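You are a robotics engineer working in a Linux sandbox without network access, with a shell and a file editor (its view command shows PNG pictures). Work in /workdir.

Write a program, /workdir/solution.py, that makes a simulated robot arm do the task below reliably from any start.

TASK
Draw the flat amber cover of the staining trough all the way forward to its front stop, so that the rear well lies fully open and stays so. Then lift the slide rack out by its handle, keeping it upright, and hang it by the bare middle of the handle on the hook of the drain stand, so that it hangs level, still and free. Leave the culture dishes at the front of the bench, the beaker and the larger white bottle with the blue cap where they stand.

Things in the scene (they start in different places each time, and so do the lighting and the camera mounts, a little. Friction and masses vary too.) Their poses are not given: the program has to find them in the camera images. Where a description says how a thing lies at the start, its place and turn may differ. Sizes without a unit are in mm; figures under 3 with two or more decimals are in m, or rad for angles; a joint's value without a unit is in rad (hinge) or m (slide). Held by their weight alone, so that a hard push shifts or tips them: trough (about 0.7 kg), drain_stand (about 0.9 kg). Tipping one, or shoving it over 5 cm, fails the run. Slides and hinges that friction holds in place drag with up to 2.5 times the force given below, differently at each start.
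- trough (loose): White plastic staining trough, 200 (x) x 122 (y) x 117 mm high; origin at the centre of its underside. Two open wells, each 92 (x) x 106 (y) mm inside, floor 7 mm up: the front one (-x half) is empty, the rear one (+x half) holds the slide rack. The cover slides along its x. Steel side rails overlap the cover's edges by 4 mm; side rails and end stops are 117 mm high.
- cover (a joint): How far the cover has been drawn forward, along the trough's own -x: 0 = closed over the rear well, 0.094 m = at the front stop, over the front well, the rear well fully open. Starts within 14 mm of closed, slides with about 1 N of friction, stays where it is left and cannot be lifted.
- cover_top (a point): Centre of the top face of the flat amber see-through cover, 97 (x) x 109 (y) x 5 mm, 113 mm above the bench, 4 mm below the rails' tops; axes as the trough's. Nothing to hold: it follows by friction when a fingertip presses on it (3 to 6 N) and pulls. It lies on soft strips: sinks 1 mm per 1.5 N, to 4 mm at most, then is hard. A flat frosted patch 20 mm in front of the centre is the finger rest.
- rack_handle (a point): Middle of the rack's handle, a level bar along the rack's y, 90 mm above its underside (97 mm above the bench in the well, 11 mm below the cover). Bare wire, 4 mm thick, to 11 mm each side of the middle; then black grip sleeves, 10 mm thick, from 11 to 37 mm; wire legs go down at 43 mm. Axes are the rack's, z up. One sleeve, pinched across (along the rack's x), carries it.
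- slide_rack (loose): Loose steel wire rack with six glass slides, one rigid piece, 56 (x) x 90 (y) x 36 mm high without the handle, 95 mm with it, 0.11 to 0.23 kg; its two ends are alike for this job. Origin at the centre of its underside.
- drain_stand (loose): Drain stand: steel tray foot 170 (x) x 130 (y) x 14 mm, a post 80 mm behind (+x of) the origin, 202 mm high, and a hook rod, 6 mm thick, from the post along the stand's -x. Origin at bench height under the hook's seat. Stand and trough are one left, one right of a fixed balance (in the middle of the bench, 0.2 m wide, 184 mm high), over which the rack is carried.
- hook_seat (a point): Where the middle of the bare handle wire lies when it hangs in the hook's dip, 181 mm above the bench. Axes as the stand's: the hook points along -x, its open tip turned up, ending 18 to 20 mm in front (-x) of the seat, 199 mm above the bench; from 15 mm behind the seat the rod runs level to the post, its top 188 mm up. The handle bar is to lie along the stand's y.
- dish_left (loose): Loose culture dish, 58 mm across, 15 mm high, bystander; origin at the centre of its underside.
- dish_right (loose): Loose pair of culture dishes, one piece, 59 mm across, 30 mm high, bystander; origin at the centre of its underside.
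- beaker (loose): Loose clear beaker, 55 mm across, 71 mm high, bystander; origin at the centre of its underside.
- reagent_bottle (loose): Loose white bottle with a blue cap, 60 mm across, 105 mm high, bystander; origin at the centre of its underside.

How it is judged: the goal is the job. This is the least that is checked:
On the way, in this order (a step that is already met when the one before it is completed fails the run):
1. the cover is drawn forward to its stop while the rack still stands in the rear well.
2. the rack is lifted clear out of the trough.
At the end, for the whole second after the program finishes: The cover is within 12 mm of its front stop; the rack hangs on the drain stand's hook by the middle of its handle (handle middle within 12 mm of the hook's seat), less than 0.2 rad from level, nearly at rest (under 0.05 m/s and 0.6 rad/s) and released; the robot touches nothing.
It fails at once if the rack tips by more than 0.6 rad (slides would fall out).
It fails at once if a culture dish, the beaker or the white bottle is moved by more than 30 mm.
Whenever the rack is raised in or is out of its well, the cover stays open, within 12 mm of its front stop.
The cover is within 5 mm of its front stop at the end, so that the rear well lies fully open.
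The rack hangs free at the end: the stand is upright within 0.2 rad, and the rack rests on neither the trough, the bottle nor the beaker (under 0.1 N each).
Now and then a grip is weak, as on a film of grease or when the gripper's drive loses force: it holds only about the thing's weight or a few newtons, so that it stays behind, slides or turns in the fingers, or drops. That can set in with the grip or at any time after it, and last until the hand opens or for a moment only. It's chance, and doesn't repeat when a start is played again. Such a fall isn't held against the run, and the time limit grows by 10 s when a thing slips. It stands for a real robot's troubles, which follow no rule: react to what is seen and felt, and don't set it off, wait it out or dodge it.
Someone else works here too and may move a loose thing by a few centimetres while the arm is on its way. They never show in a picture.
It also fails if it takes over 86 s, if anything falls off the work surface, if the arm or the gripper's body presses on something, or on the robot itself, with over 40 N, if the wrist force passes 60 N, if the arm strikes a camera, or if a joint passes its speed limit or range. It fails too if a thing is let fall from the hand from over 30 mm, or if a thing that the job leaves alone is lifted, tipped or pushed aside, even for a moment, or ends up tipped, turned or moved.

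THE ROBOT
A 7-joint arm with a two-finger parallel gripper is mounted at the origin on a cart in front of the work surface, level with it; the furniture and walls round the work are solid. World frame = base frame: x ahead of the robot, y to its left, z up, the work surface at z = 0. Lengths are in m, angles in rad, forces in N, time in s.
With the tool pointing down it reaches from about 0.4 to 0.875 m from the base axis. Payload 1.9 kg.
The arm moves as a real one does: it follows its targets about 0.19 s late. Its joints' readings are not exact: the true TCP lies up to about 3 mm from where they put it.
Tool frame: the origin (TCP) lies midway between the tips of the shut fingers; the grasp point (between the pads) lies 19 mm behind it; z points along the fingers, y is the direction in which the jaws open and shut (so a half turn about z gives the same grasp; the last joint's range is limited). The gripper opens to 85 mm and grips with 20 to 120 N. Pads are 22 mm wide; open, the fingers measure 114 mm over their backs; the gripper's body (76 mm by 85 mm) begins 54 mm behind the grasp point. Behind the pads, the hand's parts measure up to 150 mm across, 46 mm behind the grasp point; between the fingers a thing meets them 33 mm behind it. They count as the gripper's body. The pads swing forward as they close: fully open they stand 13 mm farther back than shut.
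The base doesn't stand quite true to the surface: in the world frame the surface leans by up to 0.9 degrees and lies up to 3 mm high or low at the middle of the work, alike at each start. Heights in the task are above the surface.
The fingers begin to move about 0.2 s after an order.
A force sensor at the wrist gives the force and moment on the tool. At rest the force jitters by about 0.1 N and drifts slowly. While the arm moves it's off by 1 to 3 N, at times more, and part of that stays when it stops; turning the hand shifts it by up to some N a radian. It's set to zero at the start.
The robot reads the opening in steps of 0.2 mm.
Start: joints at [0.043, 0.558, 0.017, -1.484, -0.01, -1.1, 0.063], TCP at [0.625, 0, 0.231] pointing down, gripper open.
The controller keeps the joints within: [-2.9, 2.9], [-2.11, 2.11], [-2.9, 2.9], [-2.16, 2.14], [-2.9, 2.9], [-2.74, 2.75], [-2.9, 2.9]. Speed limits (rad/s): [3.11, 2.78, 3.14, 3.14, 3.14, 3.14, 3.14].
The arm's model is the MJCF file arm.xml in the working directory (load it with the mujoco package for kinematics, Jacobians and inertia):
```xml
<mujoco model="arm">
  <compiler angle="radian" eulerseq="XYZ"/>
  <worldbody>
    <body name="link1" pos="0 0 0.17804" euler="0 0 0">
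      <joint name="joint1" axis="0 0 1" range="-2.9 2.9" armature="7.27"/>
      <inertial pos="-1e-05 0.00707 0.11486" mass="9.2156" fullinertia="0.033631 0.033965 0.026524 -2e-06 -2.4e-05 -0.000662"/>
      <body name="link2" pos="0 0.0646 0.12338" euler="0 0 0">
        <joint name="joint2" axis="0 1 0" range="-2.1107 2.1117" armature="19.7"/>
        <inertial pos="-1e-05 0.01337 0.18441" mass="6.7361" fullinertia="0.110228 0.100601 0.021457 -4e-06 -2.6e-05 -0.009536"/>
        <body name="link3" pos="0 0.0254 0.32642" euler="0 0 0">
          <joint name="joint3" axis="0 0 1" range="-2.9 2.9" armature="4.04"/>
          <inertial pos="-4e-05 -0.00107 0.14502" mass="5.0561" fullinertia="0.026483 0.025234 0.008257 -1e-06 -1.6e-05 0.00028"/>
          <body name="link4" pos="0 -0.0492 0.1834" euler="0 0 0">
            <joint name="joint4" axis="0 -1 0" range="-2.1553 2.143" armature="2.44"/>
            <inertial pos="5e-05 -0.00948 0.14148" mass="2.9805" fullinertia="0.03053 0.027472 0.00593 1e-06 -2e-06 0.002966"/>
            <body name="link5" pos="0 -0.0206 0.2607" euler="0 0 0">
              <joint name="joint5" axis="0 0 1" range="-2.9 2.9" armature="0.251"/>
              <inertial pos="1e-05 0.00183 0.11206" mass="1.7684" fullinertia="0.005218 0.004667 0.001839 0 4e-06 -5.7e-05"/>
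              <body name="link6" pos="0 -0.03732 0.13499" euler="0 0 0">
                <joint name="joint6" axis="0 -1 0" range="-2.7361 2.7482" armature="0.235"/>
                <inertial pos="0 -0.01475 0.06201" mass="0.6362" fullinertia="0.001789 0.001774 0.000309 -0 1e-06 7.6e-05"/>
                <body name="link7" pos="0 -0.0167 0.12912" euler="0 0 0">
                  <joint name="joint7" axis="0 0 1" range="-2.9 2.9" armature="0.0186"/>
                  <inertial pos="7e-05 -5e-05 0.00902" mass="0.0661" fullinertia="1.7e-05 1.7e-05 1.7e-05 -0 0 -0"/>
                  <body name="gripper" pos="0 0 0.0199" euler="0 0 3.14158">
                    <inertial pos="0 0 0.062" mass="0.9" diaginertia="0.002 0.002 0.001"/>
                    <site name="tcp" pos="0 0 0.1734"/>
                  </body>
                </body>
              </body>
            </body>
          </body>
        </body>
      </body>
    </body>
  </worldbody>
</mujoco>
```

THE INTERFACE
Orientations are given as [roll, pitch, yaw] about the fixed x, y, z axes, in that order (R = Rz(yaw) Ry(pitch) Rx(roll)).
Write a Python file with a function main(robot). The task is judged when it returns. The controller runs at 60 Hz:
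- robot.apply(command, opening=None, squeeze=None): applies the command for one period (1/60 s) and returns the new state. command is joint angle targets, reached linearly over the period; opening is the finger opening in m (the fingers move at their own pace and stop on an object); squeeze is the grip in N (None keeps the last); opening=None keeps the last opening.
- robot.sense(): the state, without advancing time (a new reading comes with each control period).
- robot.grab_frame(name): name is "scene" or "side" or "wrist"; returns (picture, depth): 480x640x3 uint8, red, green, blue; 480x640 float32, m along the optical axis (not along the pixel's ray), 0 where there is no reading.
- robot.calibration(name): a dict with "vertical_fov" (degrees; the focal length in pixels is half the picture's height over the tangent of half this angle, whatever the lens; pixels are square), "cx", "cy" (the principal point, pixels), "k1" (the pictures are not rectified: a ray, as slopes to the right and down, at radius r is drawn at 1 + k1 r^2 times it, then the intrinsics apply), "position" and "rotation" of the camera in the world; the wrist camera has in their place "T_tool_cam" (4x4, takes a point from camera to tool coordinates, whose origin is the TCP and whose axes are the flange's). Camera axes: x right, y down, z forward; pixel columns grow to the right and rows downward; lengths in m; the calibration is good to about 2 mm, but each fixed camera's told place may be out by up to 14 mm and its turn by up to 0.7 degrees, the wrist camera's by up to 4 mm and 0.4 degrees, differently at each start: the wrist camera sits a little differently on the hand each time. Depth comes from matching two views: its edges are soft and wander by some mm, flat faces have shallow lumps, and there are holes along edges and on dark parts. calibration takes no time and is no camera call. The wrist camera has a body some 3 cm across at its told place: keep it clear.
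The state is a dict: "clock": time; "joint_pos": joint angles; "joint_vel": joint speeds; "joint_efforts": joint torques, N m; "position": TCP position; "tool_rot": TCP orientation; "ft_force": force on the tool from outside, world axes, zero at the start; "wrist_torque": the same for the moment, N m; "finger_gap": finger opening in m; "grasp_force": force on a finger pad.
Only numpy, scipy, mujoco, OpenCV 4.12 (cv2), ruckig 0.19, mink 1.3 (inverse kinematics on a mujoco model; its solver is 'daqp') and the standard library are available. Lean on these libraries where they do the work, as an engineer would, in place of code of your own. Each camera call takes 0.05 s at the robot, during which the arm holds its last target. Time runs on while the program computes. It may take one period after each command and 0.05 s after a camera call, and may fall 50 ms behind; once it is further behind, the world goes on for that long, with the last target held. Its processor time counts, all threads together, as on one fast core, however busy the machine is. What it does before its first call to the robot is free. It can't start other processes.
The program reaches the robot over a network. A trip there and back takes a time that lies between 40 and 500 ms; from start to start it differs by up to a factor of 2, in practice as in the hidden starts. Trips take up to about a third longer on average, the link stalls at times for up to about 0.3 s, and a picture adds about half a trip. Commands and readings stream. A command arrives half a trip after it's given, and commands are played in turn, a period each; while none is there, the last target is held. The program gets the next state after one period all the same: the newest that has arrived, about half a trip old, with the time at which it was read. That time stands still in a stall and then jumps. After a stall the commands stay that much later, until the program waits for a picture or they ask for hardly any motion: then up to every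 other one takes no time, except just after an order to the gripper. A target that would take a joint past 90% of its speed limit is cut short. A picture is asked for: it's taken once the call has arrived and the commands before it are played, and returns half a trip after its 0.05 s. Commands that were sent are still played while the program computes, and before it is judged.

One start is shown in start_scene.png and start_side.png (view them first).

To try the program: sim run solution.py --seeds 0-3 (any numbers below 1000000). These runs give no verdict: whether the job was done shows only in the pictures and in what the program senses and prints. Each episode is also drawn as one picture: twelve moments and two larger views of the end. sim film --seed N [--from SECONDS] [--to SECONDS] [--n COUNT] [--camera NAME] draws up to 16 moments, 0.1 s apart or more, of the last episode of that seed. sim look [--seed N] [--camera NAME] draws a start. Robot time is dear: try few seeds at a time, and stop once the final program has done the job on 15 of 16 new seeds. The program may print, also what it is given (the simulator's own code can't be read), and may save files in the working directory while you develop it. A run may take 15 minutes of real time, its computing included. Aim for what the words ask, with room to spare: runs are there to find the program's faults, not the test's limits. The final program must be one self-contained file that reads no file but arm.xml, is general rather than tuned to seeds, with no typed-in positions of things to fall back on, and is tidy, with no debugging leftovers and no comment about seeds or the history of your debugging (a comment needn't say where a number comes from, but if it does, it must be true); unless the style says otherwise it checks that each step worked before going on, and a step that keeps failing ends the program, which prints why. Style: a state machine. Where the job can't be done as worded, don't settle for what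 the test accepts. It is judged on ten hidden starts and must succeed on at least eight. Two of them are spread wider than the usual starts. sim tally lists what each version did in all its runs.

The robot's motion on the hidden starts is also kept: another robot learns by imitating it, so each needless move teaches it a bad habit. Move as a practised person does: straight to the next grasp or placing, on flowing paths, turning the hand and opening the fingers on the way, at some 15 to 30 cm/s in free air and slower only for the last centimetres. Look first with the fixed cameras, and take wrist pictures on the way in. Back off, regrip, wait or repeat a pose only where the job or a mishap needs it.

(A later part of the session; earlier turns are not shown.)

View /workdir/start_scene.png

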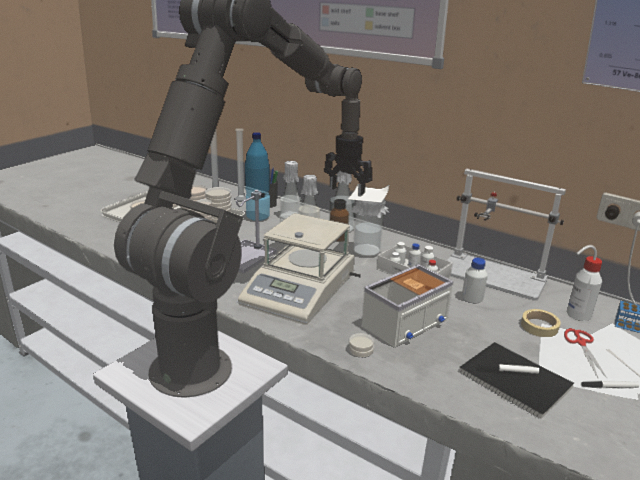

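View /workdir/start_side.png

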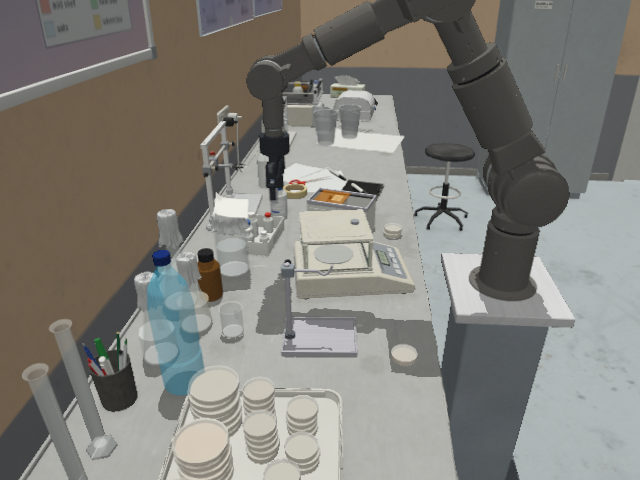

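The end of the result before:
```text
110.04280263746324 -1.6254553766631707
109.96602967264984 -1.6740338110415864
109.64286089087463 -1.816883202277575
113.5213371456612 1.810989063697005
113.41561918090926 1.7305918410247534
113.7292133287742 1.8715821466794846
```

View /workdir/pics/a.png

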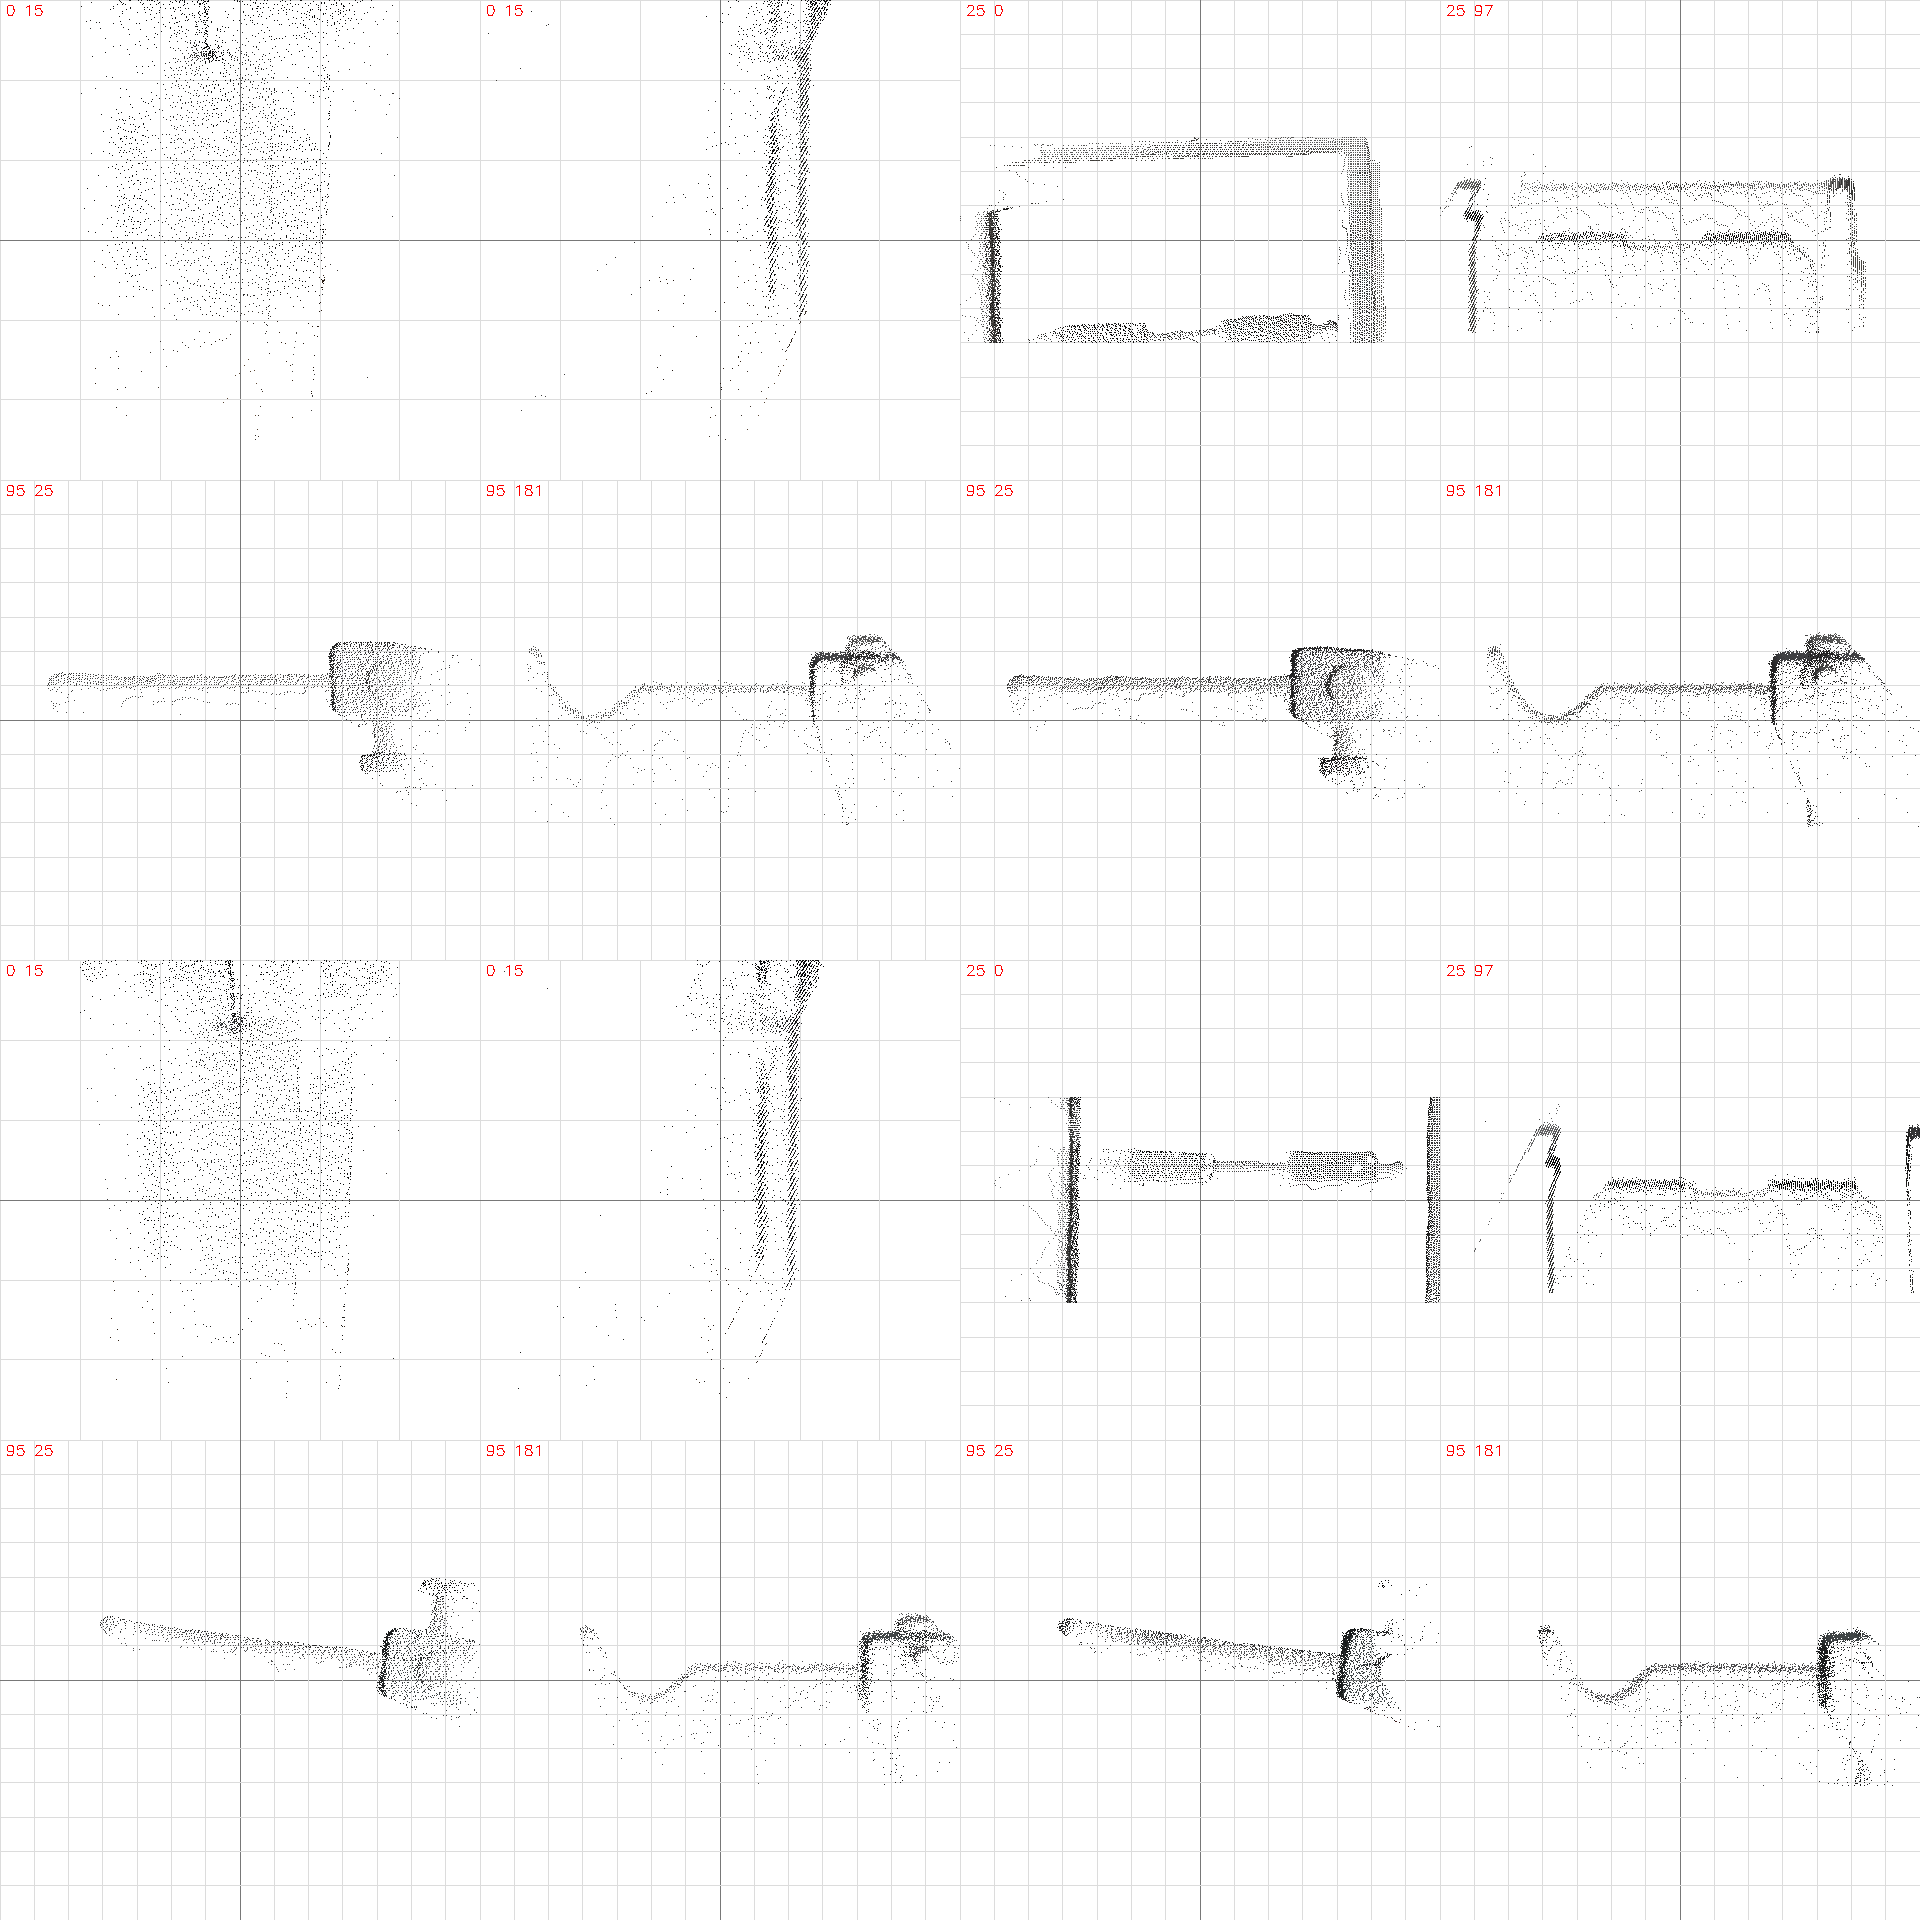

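```bash
cd /workdir; cat > solution.py <<'E'
"""Open the staining trough and hang its slide rack on the drain stand.

A state machine (class Job) on top of a motion layer (class Arm) and a few
detectors that work on depth pictures (class View).  Units: m, rad, N, s.
A hand pose is [x, y, z, yaw, lean]: the tool points down, turned by yaw, and
leans about the axis along which the jaws shut.
"""
from collections import Counter, namedtuple

import cv2
import mink
import mujoco
import numpy as np
import ruckig
from scipy.optimize import least_squares
from scipy.spatial.transform import Rotation

cv2.setNumThreads(1)
DT = 1 / 60

# Trough and cover, in the trough's frame.
TROUGH_SIZE = np.array([0.200, 0.122])
COVER_TOP, COVER_THICKNESS, COVER_LENGTH, COVER_TRAVEL = 0.113, 0.005, 0.097, 0.094
FINGER_REST = -0.020            # from the cover's centre
REAR_WELL = 0.048               # x of the well's centre
RIM_TOP = 0.117
# Rack.
HANDLE_HEIGHT, HANDLE_IN_WELL = 0.090, 0.097
SLEEVE_MIDDLE, SLEEVE_RADIUS = 0.024, 0.005
# Stand.  The hook's centre line is (x, z) from the seat.
SEAT_HEIGHT, POST_X, ROD_RADIUS = 0.181, 0.080, 0.003
HOOK_LINE = 1e-3 * np.array([[-16.5, 15], [-12.5, 3.3], [-6.3, -3.2], [0, -5],
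                             [6.4, -3.1], [15, 4], [70, 4]])
# Hand.
PAD_HALF_WIDTH, GRASP_DEPTH = 0.011, 0.019
GRIP_OFFSET = 0.026             # from the handle's middle to the middle of the pads
OPENING, SQUEEZE = 0.032, 70.0
# Motion.
FAST, BRISK, SLOW = 0.28, 0.16, 0.06
CARRY_HEIGHT = 0.315            # of the handle: the rack clears the balance and the post
PRESS = 4.5                     # on the cover

Leg = namedtuple("Leg", "goal speed blend", defaults=(FAST, 0.0))
Handle = namedtuple("Handle", "middle axis")


class Abort(Exception):
    """The job cannot go on; the message says why."""


# ---------------------------------------------------------------- geometry

def turn(yaw):
    c, s = np.cos(yaw), np.sin(yaw)
    return np.array([[c, -s, 0], [s, c, 0], [0, 0, 1]])


def hand_rotation(yaw, lean=0.0):
    return Rotation.from_euler("xyz", [np.pi, lean, yaw]).as_matrix()


def nearest_angle(angle, reference, period):
    return reference + (angle - reference + period / 2) % period - period / 2


def box(x, y, half_x, half_y):
    return (abs(x) < half_x) & (abs(y) < half_y)


class Frame(namedtuple("Frame", "origin yaw")):
    """An upright frame in the world."""

    def world(self, x, y, z):
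        return self.origin + turn(self.yaw) @ [x, y, z]

    def local(self, points):
        return (points - self.origin) @ turn(self.yaw)


# -------------------------------------------------------------- perception

def pixel_rays(calibration, stride):
    """Undistorted ray (x, y, 1) of every stride-th pixel."""
    focal = 240 / np.tan(np.radians(calibration["vertical_fov"]) / 2)
    u, v = np.meshgrid(np.arange(0, 640, stride), np.arange(0, 480, stride))
    drawn = np.dstack([u - calibration["cx"], v - calibration["cy"]]).astype(np.float32) / np.float32(focal)
    radius2 = drawn[..., 0] ** 2 + drawn[..., 1] ** 2
    scale = np.ones_like(radius2)
    for _ in range(4):
        scale = 1 + np.float32(calibration["k1"]) * radius2 / scale ** 2
    return np.dstack([drawn / scale[..., None], np.ones_like(scale)])


class View:
    """One picture as flat arrays of points in the frame of the camera's pose."""

    def __init__(self, picture, depth, rays, rotation, position):
        self.eye = np.asarray(position)
        self.rays = rays.reshape(-1, 3) @ rotation.T.astype(np.float32)
        self.points = self.rays * depth.reshape(-1, 1) + self.eye.astype(np.float32)
        self.valid = depth.ravel() > 0
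        kernel = np.ones((3, 3), np.uint8)
        spread = cv2.dilate(depth, kernel) - cv2.erode(np.where(depth > 0, depth, np.float32(9)), kernel)
        self.solid = self.valid & (spread.ravel() < 0.008)      # off the smeared edges
        hsv = cv2.cvtColor(picture, cv2.COLOR_RGB2HSV)
        self.amber = cv2.inRange(hsv, (6, 110, 45), (22, 255, 255)).ravel() > 0
        self.brightness = hsv[..., 2].ravel()

    def on_level(self, mask, z):
        """Where the rays of the masked pixels cross the level plane at z."""
        rays = self.rays[mask]
        return self.eye + rays * ((z - self.eye[2]) / rays[:, 2:])

    def bench_plane(self):
        """Coefficients (a, b, c) of the bench top z = a x + b y + c."""
        p = self.points[::13][self.valid[::13]]
        p = p[(abs(p[:, 2]) < 0.045) & box(p[:, 0] - 0.6, p[:, 1], 0.3, 0.6)]
        terms = np.c_[p[:, :2], np.ones(len(p))]
        plane = np.array([0, 0, np.median(p[:, 2])])
        for tolerance in (0.015, 0.008, 0.005, 0.004):
            near = abs(p[:, 2] - terms @ plane) < tolerance
            plane = np.linalg.lstsq(terms[near], p[near, 2], rcond=None)[0]
        return plane


class Plan:
    """A square grid seen from above, for matching shapes against points."""

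    def __init__(self, centre, reach, cell):
        self.corner, self.cell = np.asarray(centre[:2]) - reach, cell
        self.size = int(2 * reach / cell)

    def cells(self, points):
        index = np.floor((points[:, :2] - self.corner) / self.cell).astype(int)
        return index, ((index >= 0) & (index < self.size)).all(axis=1)

    def draw(self, points):
        index, inside = self.cells(points)
        grid = np.zeros((self.size, self.size), np.float32)
        grid[tuple(index[inside].T)] = 1
        return grid

    def match(self, grids, shape, radius, yaws):
        """Best (score, xy, yaw) of shape(x, y), which gives one layer of weights per grid.

        The score is the share reached of all the positive weight."""
        half = int(radius / self.cell)
        y, x = np.meshgrid(*[np.arange(-half, half + 1, dtype=np.float32) * self.cell] * 2)
        best = (-np.inf, None, None)
        for yaw in yaws:
            c, s = float(np.cos(yaw)), float(np.sin(yaw))
            layers = [np.float32(layer) for layer in shape(c * x + s * y, c * y - s * x)]
            score = sum(cv2.matchTemplate(g, w, cv2.TM_CCORR) for g, w in zip(grids, layers))
            _, top, _, (col, row) = cv2.minMaxLoc(score)
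            top /= sum(layer[layer > 0].sum() for layer in layers)
            if top > best[0]:
                best = (top, self.corner + (np.array([row, col]) + half + 0.5) * self.cell, yaw)
        return best


def trough_shape(x, y):
    """Weights for points at rim height, and for the amber ones among them."""
    outline, around = box(x, y, 0.103, 0.064), box(x, y, 0.118, 0.079)
    cover = box(x - 0.042, y, 0.048, 0.052)
    rim = 1.0 * (outline & ~box(x + 0.048, y, 0.040, 0.047))
    return rim - box(x + 0.048, y, 0.035, 0.040) - (around & ~outline), 2.0 * cover - (around & ~cover)


def stand_shape(x, y):
    """Weights for tray-high points against bare bench, and for points high on the post."""
    tray = box(x - 0.01, y, 0.085, 0.065)
    post = np.hypot(x - POST_X, y) < 0.015
    return (1.0 * tray - (box(x - 0.01, y, 0.105, 0.085) & ~tray),
            25.0 * post - 2.0 * (box(x, y, 0.1, 0.08) & (abs(y) > 0.03)))


def hook_shape(x, y):
    """Weights for points at hook height: a lone rod that ends in the post's clamp."""
    rod, clamp = box(x - 0.023, y, 0.041, 0.0035), box(x - 0.077, y, 0.012, 0.011)
    clear = box(x - 0.012, y, 0.050, 0.022) & ~box(x - 0.023, y, 0.044, 0.007)
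    return (1.0 * rod + 0.5 * clamp - clear,)


def survey(views):
    """Rough frames of trough and stand; views maps a side (sign of y) to the view of that side."""
    points, amber = [], []
    for side, view in views.items():
        p, plane = view.points, view.bench_plane()
        keep = view.valid & (p[:, 1] * side > 0) & (abs(p[:, 0] - 0.55) < 0.35) & (abs(p[:, 1]) < 0.7)
        p = p[keep]
        p[:, 2] -= p[:, :2] @ plane[:2] + plane[2]
        points.append(p)
        amber.append(view.amber[keep])
    points, amber = np.vstack(points), np.concatenate(amber)
    z = points[:, 2]
    rim = abs(z - 0.114) < 0.014
    yaws = np.arange(-0.96, 0.97, 0.06)

    bench = Plan((0.55, 0), 0.7, 0.005)
    density = cv2.blur(bench.draw(points[rim & amber]), (17, 17))
    cover = bench.corner + np.array(np.unravel_index(density.argmax(), density.shape)) * bench.cell
    plan = Plan(cover, 0.23, 0.005)
    score, xy, yaw = plan.match([plan.draw(points[rim]), plan.draw(points[rim & amber])], trough_shape, 0.14, yaws)
    trough = Frame(np.r_[xy, 0], yaw) if score > 0.25 else None

    plan = Plan((0.55, -np.sign(cover[1]) * 0.33), 0.35, 0.005)
    tray = plan.draw(points[abs(z - 0.013) < 0.007]) - plan.draw(points[abs(z) < 0.004])
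    score, xy, yaw = plan.match([tray, plan.draw(points[abs(z - 0.17) < 0.04])], stand_shape, 0.14, yaws)
    stand = Frame(np.r_[xy, 0], yaw) if score > 0.25 else None
    return trough, stand


def mount_error(view):
    """How far the shut fingertips appear off their true place; the view is in the tool frame."""
    p = view.points
    tips = view.valid & box(p[:, 0], p[:, 1], 0.02, 0.02) & (abs(p[:, 2]) < 0.03)
    pads = p[tips & view.solid & (p[:, 2] < -0.008)]
    if len(pads) < 100:
        return np.zeros(3)
    face = pads[abs(pads[:, 0] - np.percentile(pads[:, 0], 80)) < 0.0012]
    x, y = np.median(face[:, 0]), np.percentile(face[:, 1], [2, 98]).mean()
    rays = view.rays[tips]
    outline = view.eye + rays * ((x - view.eye[0]) / rays[:, :1])
    z = np.percentile(outline[abs(outline[:, 1] - y) < 0.005, 2], 99)
    return np.clip([x - PAD_HALF_WIDTH, y, z], -0.005, 0.005)


def find_trough(view, guess):
    """The trough's frame and how far its cover is drawn, from above; None if not seen."""
    p = view.points
    near = view.solid & (abs(p[:, 2] - COVER_TOP) < 0.015) & box(*(p[:, :2] - guess.origin[:2]).T, 0.2, 0.2)
    if (near & view.amber).sum() < 1500:
        return None
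    top = float(np.median(p[near & view.amber, 2]))
    plan = Plan(guess.origin, 0.2, 0.001)
    grid = plan.draw(p[near & (abs(p[:, 2] - top - 0.003) < 0.005)]).astype(np.uint8)
    grid = cv2.morphologyEx(grid, cv2.MORPH_CLOSE, np.ones((3, 3), np.uint8))
    _, labels = cv2.connectedComponents(grid)
    index, inside = plan.cells(p[near & view.amber])
    votes = np.bincount(labels[tuple(index[inside].T)], minlength=2)
    cells = np.argwhere(labels == 1 + votes[1:].argmax())
    yaw = nearest_angle(np.radians(cv2.minAreaRect(cells.astype(np.float32))[2]), guess.yaw, np.pi / 2)
    outline = (plan.corner + (cells + 0.5) * plan.cell) @ turn(yaw)[:2, :2]
    low, high = np.percentile(outline, [0.3, 99.7], axis=0)
    length, width = high - low
    if abs(width - TROUGH_SIZE[1]) > 0.008 or not 0.13 < length < TROUGH_SIZE[0] + 0.008:
        return None
    # The front end may lie outside the picture, so the rear end is the datum.
    trough = Frame(turn(yaw) @ [high[0] - TROUGH_SIZE[0] / 2, (low[1] + high[1]) / 2, top - COVER_TOP], yaw)

    def cover_x(z):
        c = trough.local(view.on_level(view.amber, z))
        return c[box(c[:, 0], c[:, 1], 0.1, 0.035), 0]

    x = cover_x(top)
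    if np.median(x) > 0:
        centre = np.percentile(x, 0.5) + COVER_LENGTH / 2
    else:       # seen from behind, the cover's outline ends at its lower edge
        centre = np.percentile(cover_x(top - COVER_THICKNESS), 99.5) - COVER_LENGTH / 2
    return trough, COVER_TRAVEL / 2 - centre


def handle_shape(x, y):
    """Weights for dark points at handle height: two sleeves with a gap between them."""
    sleeves = box(x, abs(y) - SLEEVE_MIDDLE, 0.005, 0.013)
    return (1.0 * sleeves - 0.5 * (box(x, y, 0.014, 0.046) & ~box(x, abs(y) - SLEEVE_MIDDLE, 0.007, 0.015)),)


def find_handle(view, guess, reach, yaws):
    """Frame of the standing rack's handle, near the point guess; None if not seen."""
    p = view.points
    dark = view.brightness < 55
    level = view.solid & dark & (abs(p[:, 2] - guess[2] - 0.003) < 0.009)
    plan = Plan(guess, reach + 0.05, 0.002)
    score, xy, yaw = plan.match([plan.draw(p[level])], handle_shape, 0.05, yaws)
    if score < 0.4:
        return None
    rough = Frame(np.r_[xy, 0], yaw)
    q = rough.local(p[level])
    z = np.median(q[box(q[:, 0], q[:, 1], 0.007, 0.04), 2]) - 0.8 * SLEEVE_RADIUS
    q = rough.local(view.on_level(dark & view.valid & (abs(p[:, 2] - z) < 0.015), z))
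    ends = [q[box(q[:, 0], q[:, 1] - side * SLEEVE_MIDDLE, 0.009, 0.017)].mean(axis=0) for side in (-1, 1)]
    along = ends[1] - ends[0]
    return Frame(rough.world(*np.mean(ends, axis=0)), yaw - np.arctan2(along[0], along[1]))


def find_hook(view, guess, ignore):
    """Frame of the hook's seat near the frame guess, leaving out some pixels; None if not seen."""
    p = view.points
    p = p[view.solid & ~ignore & (abs(p[:, 2] - guess.origin[2] - 0.008) < 0.022)]
    plan = Plan(guess.origin, 0.18, 0.002)
    score, xy, yaw = plan.match([plan.draw(p)], hook_shape, 0.092, guess.yaw + np.arange(-0.3, 0.31, 0.05))
    if score < 0.4:
        return None
    rough = Frame(np.r_[xy, guess.origin[2]], yaw)
    q = rough.local(p)
    q = q[box(q[:, 0] - 0.017, q[:, 1], 0.041, 0.009)]
    q = q[::len(q) // 500 + 1]
    rise = np.median(q[q[:, 0] > 0.02, 2]) - HOOK_LINE[-1, 1] - ROD_RADIUS
    starts, spans = HOOK_LINE[:-1], np.diff(HOOK_LINE, axis=0)

    def misfit(pose):
        r = Frame(pose[:3], pose[3]).local(q)
        offset = r[:, None, ::2] - starts
        offset -= np.clip((offset * spans).sum(-1) / (spans ** 2).sum(-1), 0, 1)[..., None] * spans
        distance = np.sqrt((offset ** 2).sum(-1).min(axis=1) + r[:, 1] ** 2)
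        return np.r_[distance - ROD_RADIUS, 0.3 * pose[0]]

    fit = least_squares(misfit, [0, 0, rise, 0], loss="soft_l1", f_scale=0.001,
                        x_scale=[1, 1, 1, 30], max_nfev=12).x
    return Frame(rough.world(*fit[:3]), yaw + fit[3])


# ------------------------------------------------------------------ motion

def profile(length, speed, acceleration=0.8, jerk=6.0):
    """Distance covered at each control period of a smooth move from rest to rest."""
    request, trajectory = ruckig.InputParameter(1), ruckig.Trajectory(1)
    request.target_position = [length]
    request.max_velocity, request.max_acceleration, request.max_jerk = [speed], [acceleration], [jerk]
    ruckig.Ruckig(1).calculate(request, trajectory)
    times = np.minimum(np.arange(1, trajectory.duration / DT + 1) * DT, trajectory.duration)
    return np.array([trajectory.at_time(t)[0][0] for t in times])


class Arm:
    """Streams hand poses to the robot and takes pictures."""

    TURN_RATE = 1.7

    def __init__(self, robot):
        model = mujoco.MjModel.from_xml_path("arm.xml")
        self.configuration = mink.Configuration(model)
        self.tool_task = mink.FrameTask("tcp", "site", position_cost=10.0, orientation_cost=1.0)
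        self.elbow_task = mink.PostureTask(model, cost=[0, 0, 0.02, 0, 0, 0, 0])
        self.limits = [mink.ConfigurationLimit(model, min_distance_from_limits=0.03)]

        self.robot = robot
        self.state = robot.sense()
        self.configuration.update(self.state["joint_pos"])
        self.elbow_task.set_target(self.state["joint_pos"])
        self.pose = np.r_[self.state["position"], self.state["tool_rot"][2], 0.0]
        self.opening = self.squeeze = None
        calibration = robot.calibration("wrist")
        self.wrist_rays = pixel_rays(calibration, 1)
        self.mount = np.array(calibration["T_tool_cam"])

    def grip(self, opening, squeeze=SQUEEZE):
        """Order the fingers with the next command."""
        self.opening, self.squeeze = opening, squeeze

    def step(self, pose):
        self.pose = np.array(pose)
        rotation = mink.SO3.from_matrix(hand_rotation(*pose[3:]))
        self.tool_task.set_target(mink.SE3.from_rotation_and_translation(rotation, self.pose[:3]))
        for _ in range(2):
            velocity = mink.solve_ik(self.configuration, [self.tool_task, self.elbow_task], DT, "daqp",
                                     damping=1e-3, limits=self.limits)
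            self.configuration.integrate_inplace(velocity, DT)
        self.state = self.robot.apply(self.configuration.q.copy(), self.opening, self.squeeze)
        self.opening = self.squeeze = None

    def path(self, *legs):
        """Poses along straight legs; each next leg sets in when blend metres of this one are left."""
        parts, start, begin = [], self.pose, 0
        for goal, speed, blend in legs:
            change = goal - start
            length = max(np.linalg.norm(change[:3]), abs(change[3:]).max() * speed / self.TURN_RATE, 1e-5)
            covered = profile(length, speed)
            parts.append((begin, np.outer(np.diff(covered, prepend=0) / length, change)))
            start, begin = goal, begin + int(np.searchsorted(covered, length - blend - 1e-9))
        steps = np.zeros((max(first + len(part) for first, part in parts), len(start)))
        for first, part in parts:
            steps[first:first + len(part)] += part
        return self.pose + np.cumsum(steps, axis=0)

    def move(self, *legs, unless=None):
        """Follow the legs.  If unless() turns true, brake and return False."""
        for pose in self.path(*legs):
            stride = pose - self.pose
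            self.step(pose)
            if unless and unless():
                for share in np.linspace(1, 0, 8)[1:]:
                    self.step(self.pose + share * stride)
                return False
        return True

    def wait(self, seconds, until=None):
        """Hold the pose for some time, or until a condition is met; returns whether it was."""
        for _ in range(round(seconds / DT)):
            if until and until():
                return True
            self.step(self.pose)
        return False

    def arrive(self, tolerance):
        """Let the lagging arm catch up with its target."""
        self.wait(0.8, lambda: np.linalg.norm(self.state["position"] - self.pose[:3]) < tolerance)

    def fixed_view(self, name):
        calibration = self.robot.calibration(name)
        rotation = Rotation.from_euler("xyz", calibration["rotation"]).as_matrix()
        return View(*self.robot.grab_frame(name), pixel_rays(calibration, 1), rotation, calibration["position"])

    def wrist_view(self, calibrate=False):
        """A wrist picture in the world frame; with the fingers shut it can also correct the mount."""
        frame = self.robot.grab_frame("wrist")
        self.state = self.robot.sense()
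        if calibrate:
            self.mount[:3, 3] -= mount_error(View(*frame, self.wrist_rays, self.mount[:3, :3], self.mount[:3, 3]))
        rotation = Rotation.from_euler("xyz", self.state["tool_rot"]).as_matrix()
        view = View(*frame, self.wrist_rays, rotation @ self.mount[:3, :3],
                    self.state["position"] + rotation @ self.mount[:3, 3])
        view.tool_rotation, view.tool_position = rotation, self.state["position"]
        return view


# ----------------------------------------------------------------- the job

class Job:
    """Each state is a method that returns the next state, or None at the end."""

    MAX_VISITS = 4

    def __init__(self, robot):
        self.arm = Arm(robot)
        self.trough = self.seat = self.handle = self.held = None
        self.drawn = 0.0        # how far the cover is open
        self.quarter = 0.0      # the hand's yaw less that of the thing it works on

    def run(self):
        state, visits = self.look_around, Counter()
        try:
            while state:
                visits[state] += 1
                if visits[state] > self.MAX_VISITS:
                    raise Abort(f"the step '{state.__name__}' keeps failing")
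                self.say(state.__name__)
                state = state()
            self.say("done: the cover is open and the rack hangs on the hook")
        except Abort as reason:
            self.say(f"giving up: {reason}")

    def say(self, text):
        print(f"{self.arm.state['clock']:5.1f} s  {text}")

    def pose_at(self, frame, x, y, z):
        """Hand pose with the TCP at a point of the frame and the jaws along the frame's x."""
        return np.r_[frame.world(x, y, z), frame.yaw + self.quarter, 0.0]

    @property
    def grip_y(self):
        """Where the pads go on the handle: the bare middle then lies in the wrist camera's sight."""
        return -np.sign(self.quarter) * GRIP_OFFSET

    def look_around(self):
        self.trough, stand = survey({-1: self.arm.fixed_view("scene"), 1: self.arm.fixed_view("side")})
        if self.trough is None or stand is None:
            self.say("trough or stand not seen")
            return self.look_around
        self.seat = Frame(stand.world(0, 0, SEAT_HEIGHT), stand.yaw)
        # Of the two ways round, take the one that keeps the last joint further from its limits.
        bearings = [np.arctan2(f.origin[1], f.origin[0]) - f.yaw for f in (self.trough, stand)]
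        self.quarter = np.pi / 2 if sum(bearings) > 0 else -np.pi / 2
        print(self.trough, stand)
        return self.reach_cover

    def reach_cover(self):
        arm = self.arm
        above = self.pose_at(self.trough, REAR_WELL + 0.01, 0, COVER_TOP + 0.07)
        arm.grip(0.0)
        arm.move(Leg(np.r_[above[:2], arm.pose[2], above[3:]], FAST, 0.10), Leg(above, BRISK))
        arm.arrive(0.006)
        seen = find_trough(arm.wrist_view(calibrate=True), self.trough)
        print(seen, arm.mount[:3, 3])
        if seen is None:
            self.say("the trough is not under the hand")
            return self.look_around
        self.trough, self.drawn = seen
        return self.draw_cover

    def draw_cover(self):
        """Glide onto the finger rest in the direction of the pull, and pull with a steady press.

        Landing on the move keeps the joints from reversing in contact, where
        their friction would drive the fingers into the cover."""
        arm, trough = self.arm, self.trough
        slope, clearance, sink, overtravel = 0.2, 0.005, 0.003, 0.004
        rest = COVER_TRAVEL / 2 - self.drawn + FINGER_REST
        start, remaining = rest + (clearance + 0.002) / slope, COVER_TRAVEL - self.drawn
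        arm.grip(0.0)
        bias = arm.state["ft_force"][2]
        arm.move(Leg(self.pose_at(trough, start, 0, COVER_TOP + clearance), BRISK))

        pull, request, output = ruckig.Ruckig(1, DT), ruckig.InputParameter(1), ruckig.OutputParameter(1)
        request.current_position, request.target_position = [start], [rest - remaining - overtravel]
        request.max_velocity, request.max_acceleration, request.max_jerk = [0.07], [0.25], [3.0]
        trim, gripped, moving, presses = 0.0, False, True, []
        while moving:
            moving = pull.update(request, output) == ruckig.Result.Working
            output.pass_to_input(request)
            x = output.new_position[0]
            # The two pads share the press; the wrist sensor is coarser and backs them up.
            press = max(2 * arm.state["grasp_force"], arm.state["ft_force"][2] - bias - 2.0)
            at = trough.local(arm.state["position"])[0]
            if not gripped and press > 2.5:
                gripped = True
                request.target_position = [max(at - remaining - overtravel, -0.083)]
            if press > PRESS or at < rest - 0.005:
                trim += 0.0012 * np.clip(press - PRESS, -4, 4) * DT
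            height = max(clearance - slope * (start - x), -sink) + trim
            arm.step(self.pose_at(trough, x, 0, COVER_TOP + height))
            presses.append(press)
        print(np.round(presses[::6], 1), trim)
        return self.check_well

    def check_well(self):
        arm = self.arm
        above = self.pose_at(self.trough, REAR_WELL, self.grip_y, RIM_TOP + 0.04)
        legs = Leg(arm.pose + [0, 0, 0.03, 0, 0], BRISK, 0.018), Leg(above)
        for pose in arm.path(*legs):
            if pose[2] > self.trough.origin[2] + RIM_TOP + 0.008:
                arm.grip(OPENING)
            arm.step(pose)
        arm.arrive(0.005)
        view = arm.wrist_view()
        seen = find_trough(view, self.trough)
        print(seen)
        if seen is None:
            raise Abort("lost sight of the trough")
        self.trough, self.drawn = seen
        if self.drawn < COVER_TRAVEL - 0.003:
            self.say(f"the cover is {1e3 * (COVER_TRAVEL - self.drawn):.0f} mm short of its stop")
            return self.draw_cover
        self.handle = find_handle(view, self.trough.world(REAR_WELL, 0, HANDLE_IN_WELL), 0.03,
                                  self.trough.yaw + np.arange(-0.3, 0.31, 0.1))
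        if self.handle is None:
            raise Abort("no rack")
        print(self.trough.local(self.handle.origin), self.handle.yaw - self.trough.yaw)
        return self.grasp

    def grasp(self):
        arm = self.arm
        arm.move(Leg(self.pose_at(self.handle, 0, self.grip_y, 0.035), BRISK, 0.02),
                 Leg(self.pose_at(self.handle, 0, self.grip_y, -GRASP_DEPTH), 0.12))
        arm.arrive(0.008)
        arm.grip(0.0)
        arm.wait(1.2, lambda: arm.state["grasp_force"] > 15)
        arm.wait(0.05)
        print(arm.state["finger_gap"], arm.state["grasp_force"])
        return self.carry

    def holding(self, frame, x, y, z):
        return self.pose_at(frame, x, y + self.grip_y, z - GRASP_DEPTH)

    def carry(self):
        arm = self.arm
        arm.move(Leg(self.holding(self.trough, REAR_WELL, 0, HANDLE_IN_WELL + 0.04), 0.10, 0.012),
                 Leg(self.holding(self.trough, REAR_WELL, 0, CARRY_HEIGHT), 0.22, 0.07),
                 Leg(self.holding(self.seat, -0.07, 0, CARRY_HEIGHT - SEAT_HEIGHT)))
        arm.arrive(0.01)
        self.see_hook()
        arm.move(Leg(self.holding(self.seat, -0.06, 0, 0.031), 0.2))
        arm.arrive(0.003)
        self.see_hook()
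        return self.hang

    def see_hook(self):
        view = self.arm.wrist_view()
        t = (view.points - view.tool_position.astype(np.float32)) @ view.tool_rotation.astype(np.float32)
        self.seat = find_hook(view, self.seat, (abs(t[:, 1]) < 0.035) & (t[:, 2] < 0.085))
        print(self.seat)
        if self.seat is None:
            raise Abort("no hook")

    def hang(self):
        arm = self.arm
        arm.move(Leg(self.holding(self.seat, 0, 0, 0.029), 0.12, 0.008),
                 Leg(self.holding(self.seat, 0, 0, 0.003), SLOW))
        arm.arrive(0.002)
        f = arm.state["ft_force"][2]
        arm.move(Leg(self.holding(self.seat, 0, 0, -0.005), 0.005), unless=lambda: arm.state["ft_force"][2] > f + 1.2)
        print(self.seat.local(arm.state["position"]), arm.state["ft_force"][2] - f)
        arm.grip(OPENING)
        arm.wait(1.0, lambda: arm.state["finger_gap"] > 0.02)
        arm.move(Leg(arm.pose + [0, 0, 0.06, 0, 0], BRISK))
        for _ in range(12):
            arm.wrist_view()


def main(robot):
    Job(robot).run()
E
cat > dev/off.py <<'E'
import sys,pickle,time,numpy as np
sys.path.insert(0,'.')
from solution import *
np.set_printoptions(precision=4,suppress=True,linewidth=200)
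def wv(d,fr,mount=None):
    n,f,a,b,i=fr;c=d['cal']['wrist'];M=c['T_tool_cam'] if mount is None else mount
    R=Rotation.from_euler('xyz',b['tool_rot']).as_matrix()
    v=View(*f,pixel_rays(c,1),R@M[:3,:3],b['position']+R@M[:3,3]);v.tool_rotation=R;v.tool_position=b['position'];return v
def mnt(d,fr):
    c=d['cal']['wrist'];M=c['T_tool_cam'].copy();e=mount_error(View(*fr[1],pixel_rays(c,1),M[:3,:3],M[:3,3]));M[:3,3]-=e;return M,e
if __name__=='__main__':
  for f in('data/run_223050886.pkl','data/run_223050109.pkl'):
    d=pickle.load(open(f,'rb'));F=d['frames'];t=time.time()
    V={s:View(*F[k][1],pixel_rays(d['cal'][F[k][0]],1),Rotation.from_euler('xyz',d['cal'][F[k][0]]['rotation']).as_matrix(),d['cal'][F[k][0]]['position']) for k,s in((0,-1),(1,1))}
    tr,st=survey(V);print(tr,st,time.time()-t)
    M,e=mnt(d,F[2]);print(e,mnt(d,F[3])[1])
    for k in(2,3,4):
        v=wv(d,F[k],M);t=time.time();r=find_trough(v,tr);print(r,time.time()-t)
    tr=r[0];t=time.time();h=find_handle(v,tr.world(REAR_WELL,0,HANDLE_IN_WELL),.03,tr.yaw+np.arange(-.3,.31,.1));print(tr.local(h.origin),h.yaw-tr.yaw,time.time()-t)
    for k in(5,6):
        v=wv(d,F[k],M);t=time.time();print(find_hook(v,Frame(st.world(0,0,.181),st.yaw),~v.valid),time.time()-t)
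E
OMP_NUM_THREADS=1 python dev/off.py
```

```text
Frame(origin=array([ 0.5075, -0.3225,  0.    ]), yaw=np.float64(0.30000000000000115)) Frame(origin=array([0.5175, 0.3225, 0.    ]), yaw=np.float64(-0.059999999999999165)) 0.5221655368804932
[-0.0006 -0.0024 -0.0044] [-0.0006 -0.0025 -0.0043]
(Frame(origin=array([ 0.5022, -0.3249, -0.0073]), yaw=np.float64(0.270946863445624)), np.float64(0.009901589178111347)) 0.014765739440917969
(Frame(origin=array([ 0.5027, -0.3243, -0.0074]), yaw=np.float64(0.2739781566221362)), np.float64(0.010585910875054658)) 0.03391528129577637
None 0.018710851669311523
Traceback (most recent call last):
  File "/workdir/dev/off.py", line 19, in <module>
    tr=r[0];t=time.time();h=find_handle(v,tr.world(REAR_WELL,0,HANDLE_IN_WELL),.03,tr.yaw+np.arange(-.3,.31,.1));print(tr.local(h.origin),h.yaw-tr.yaw,time.time()-t)
       ~^^^
TypeError: 'NoneType' object is not subscriptable
```

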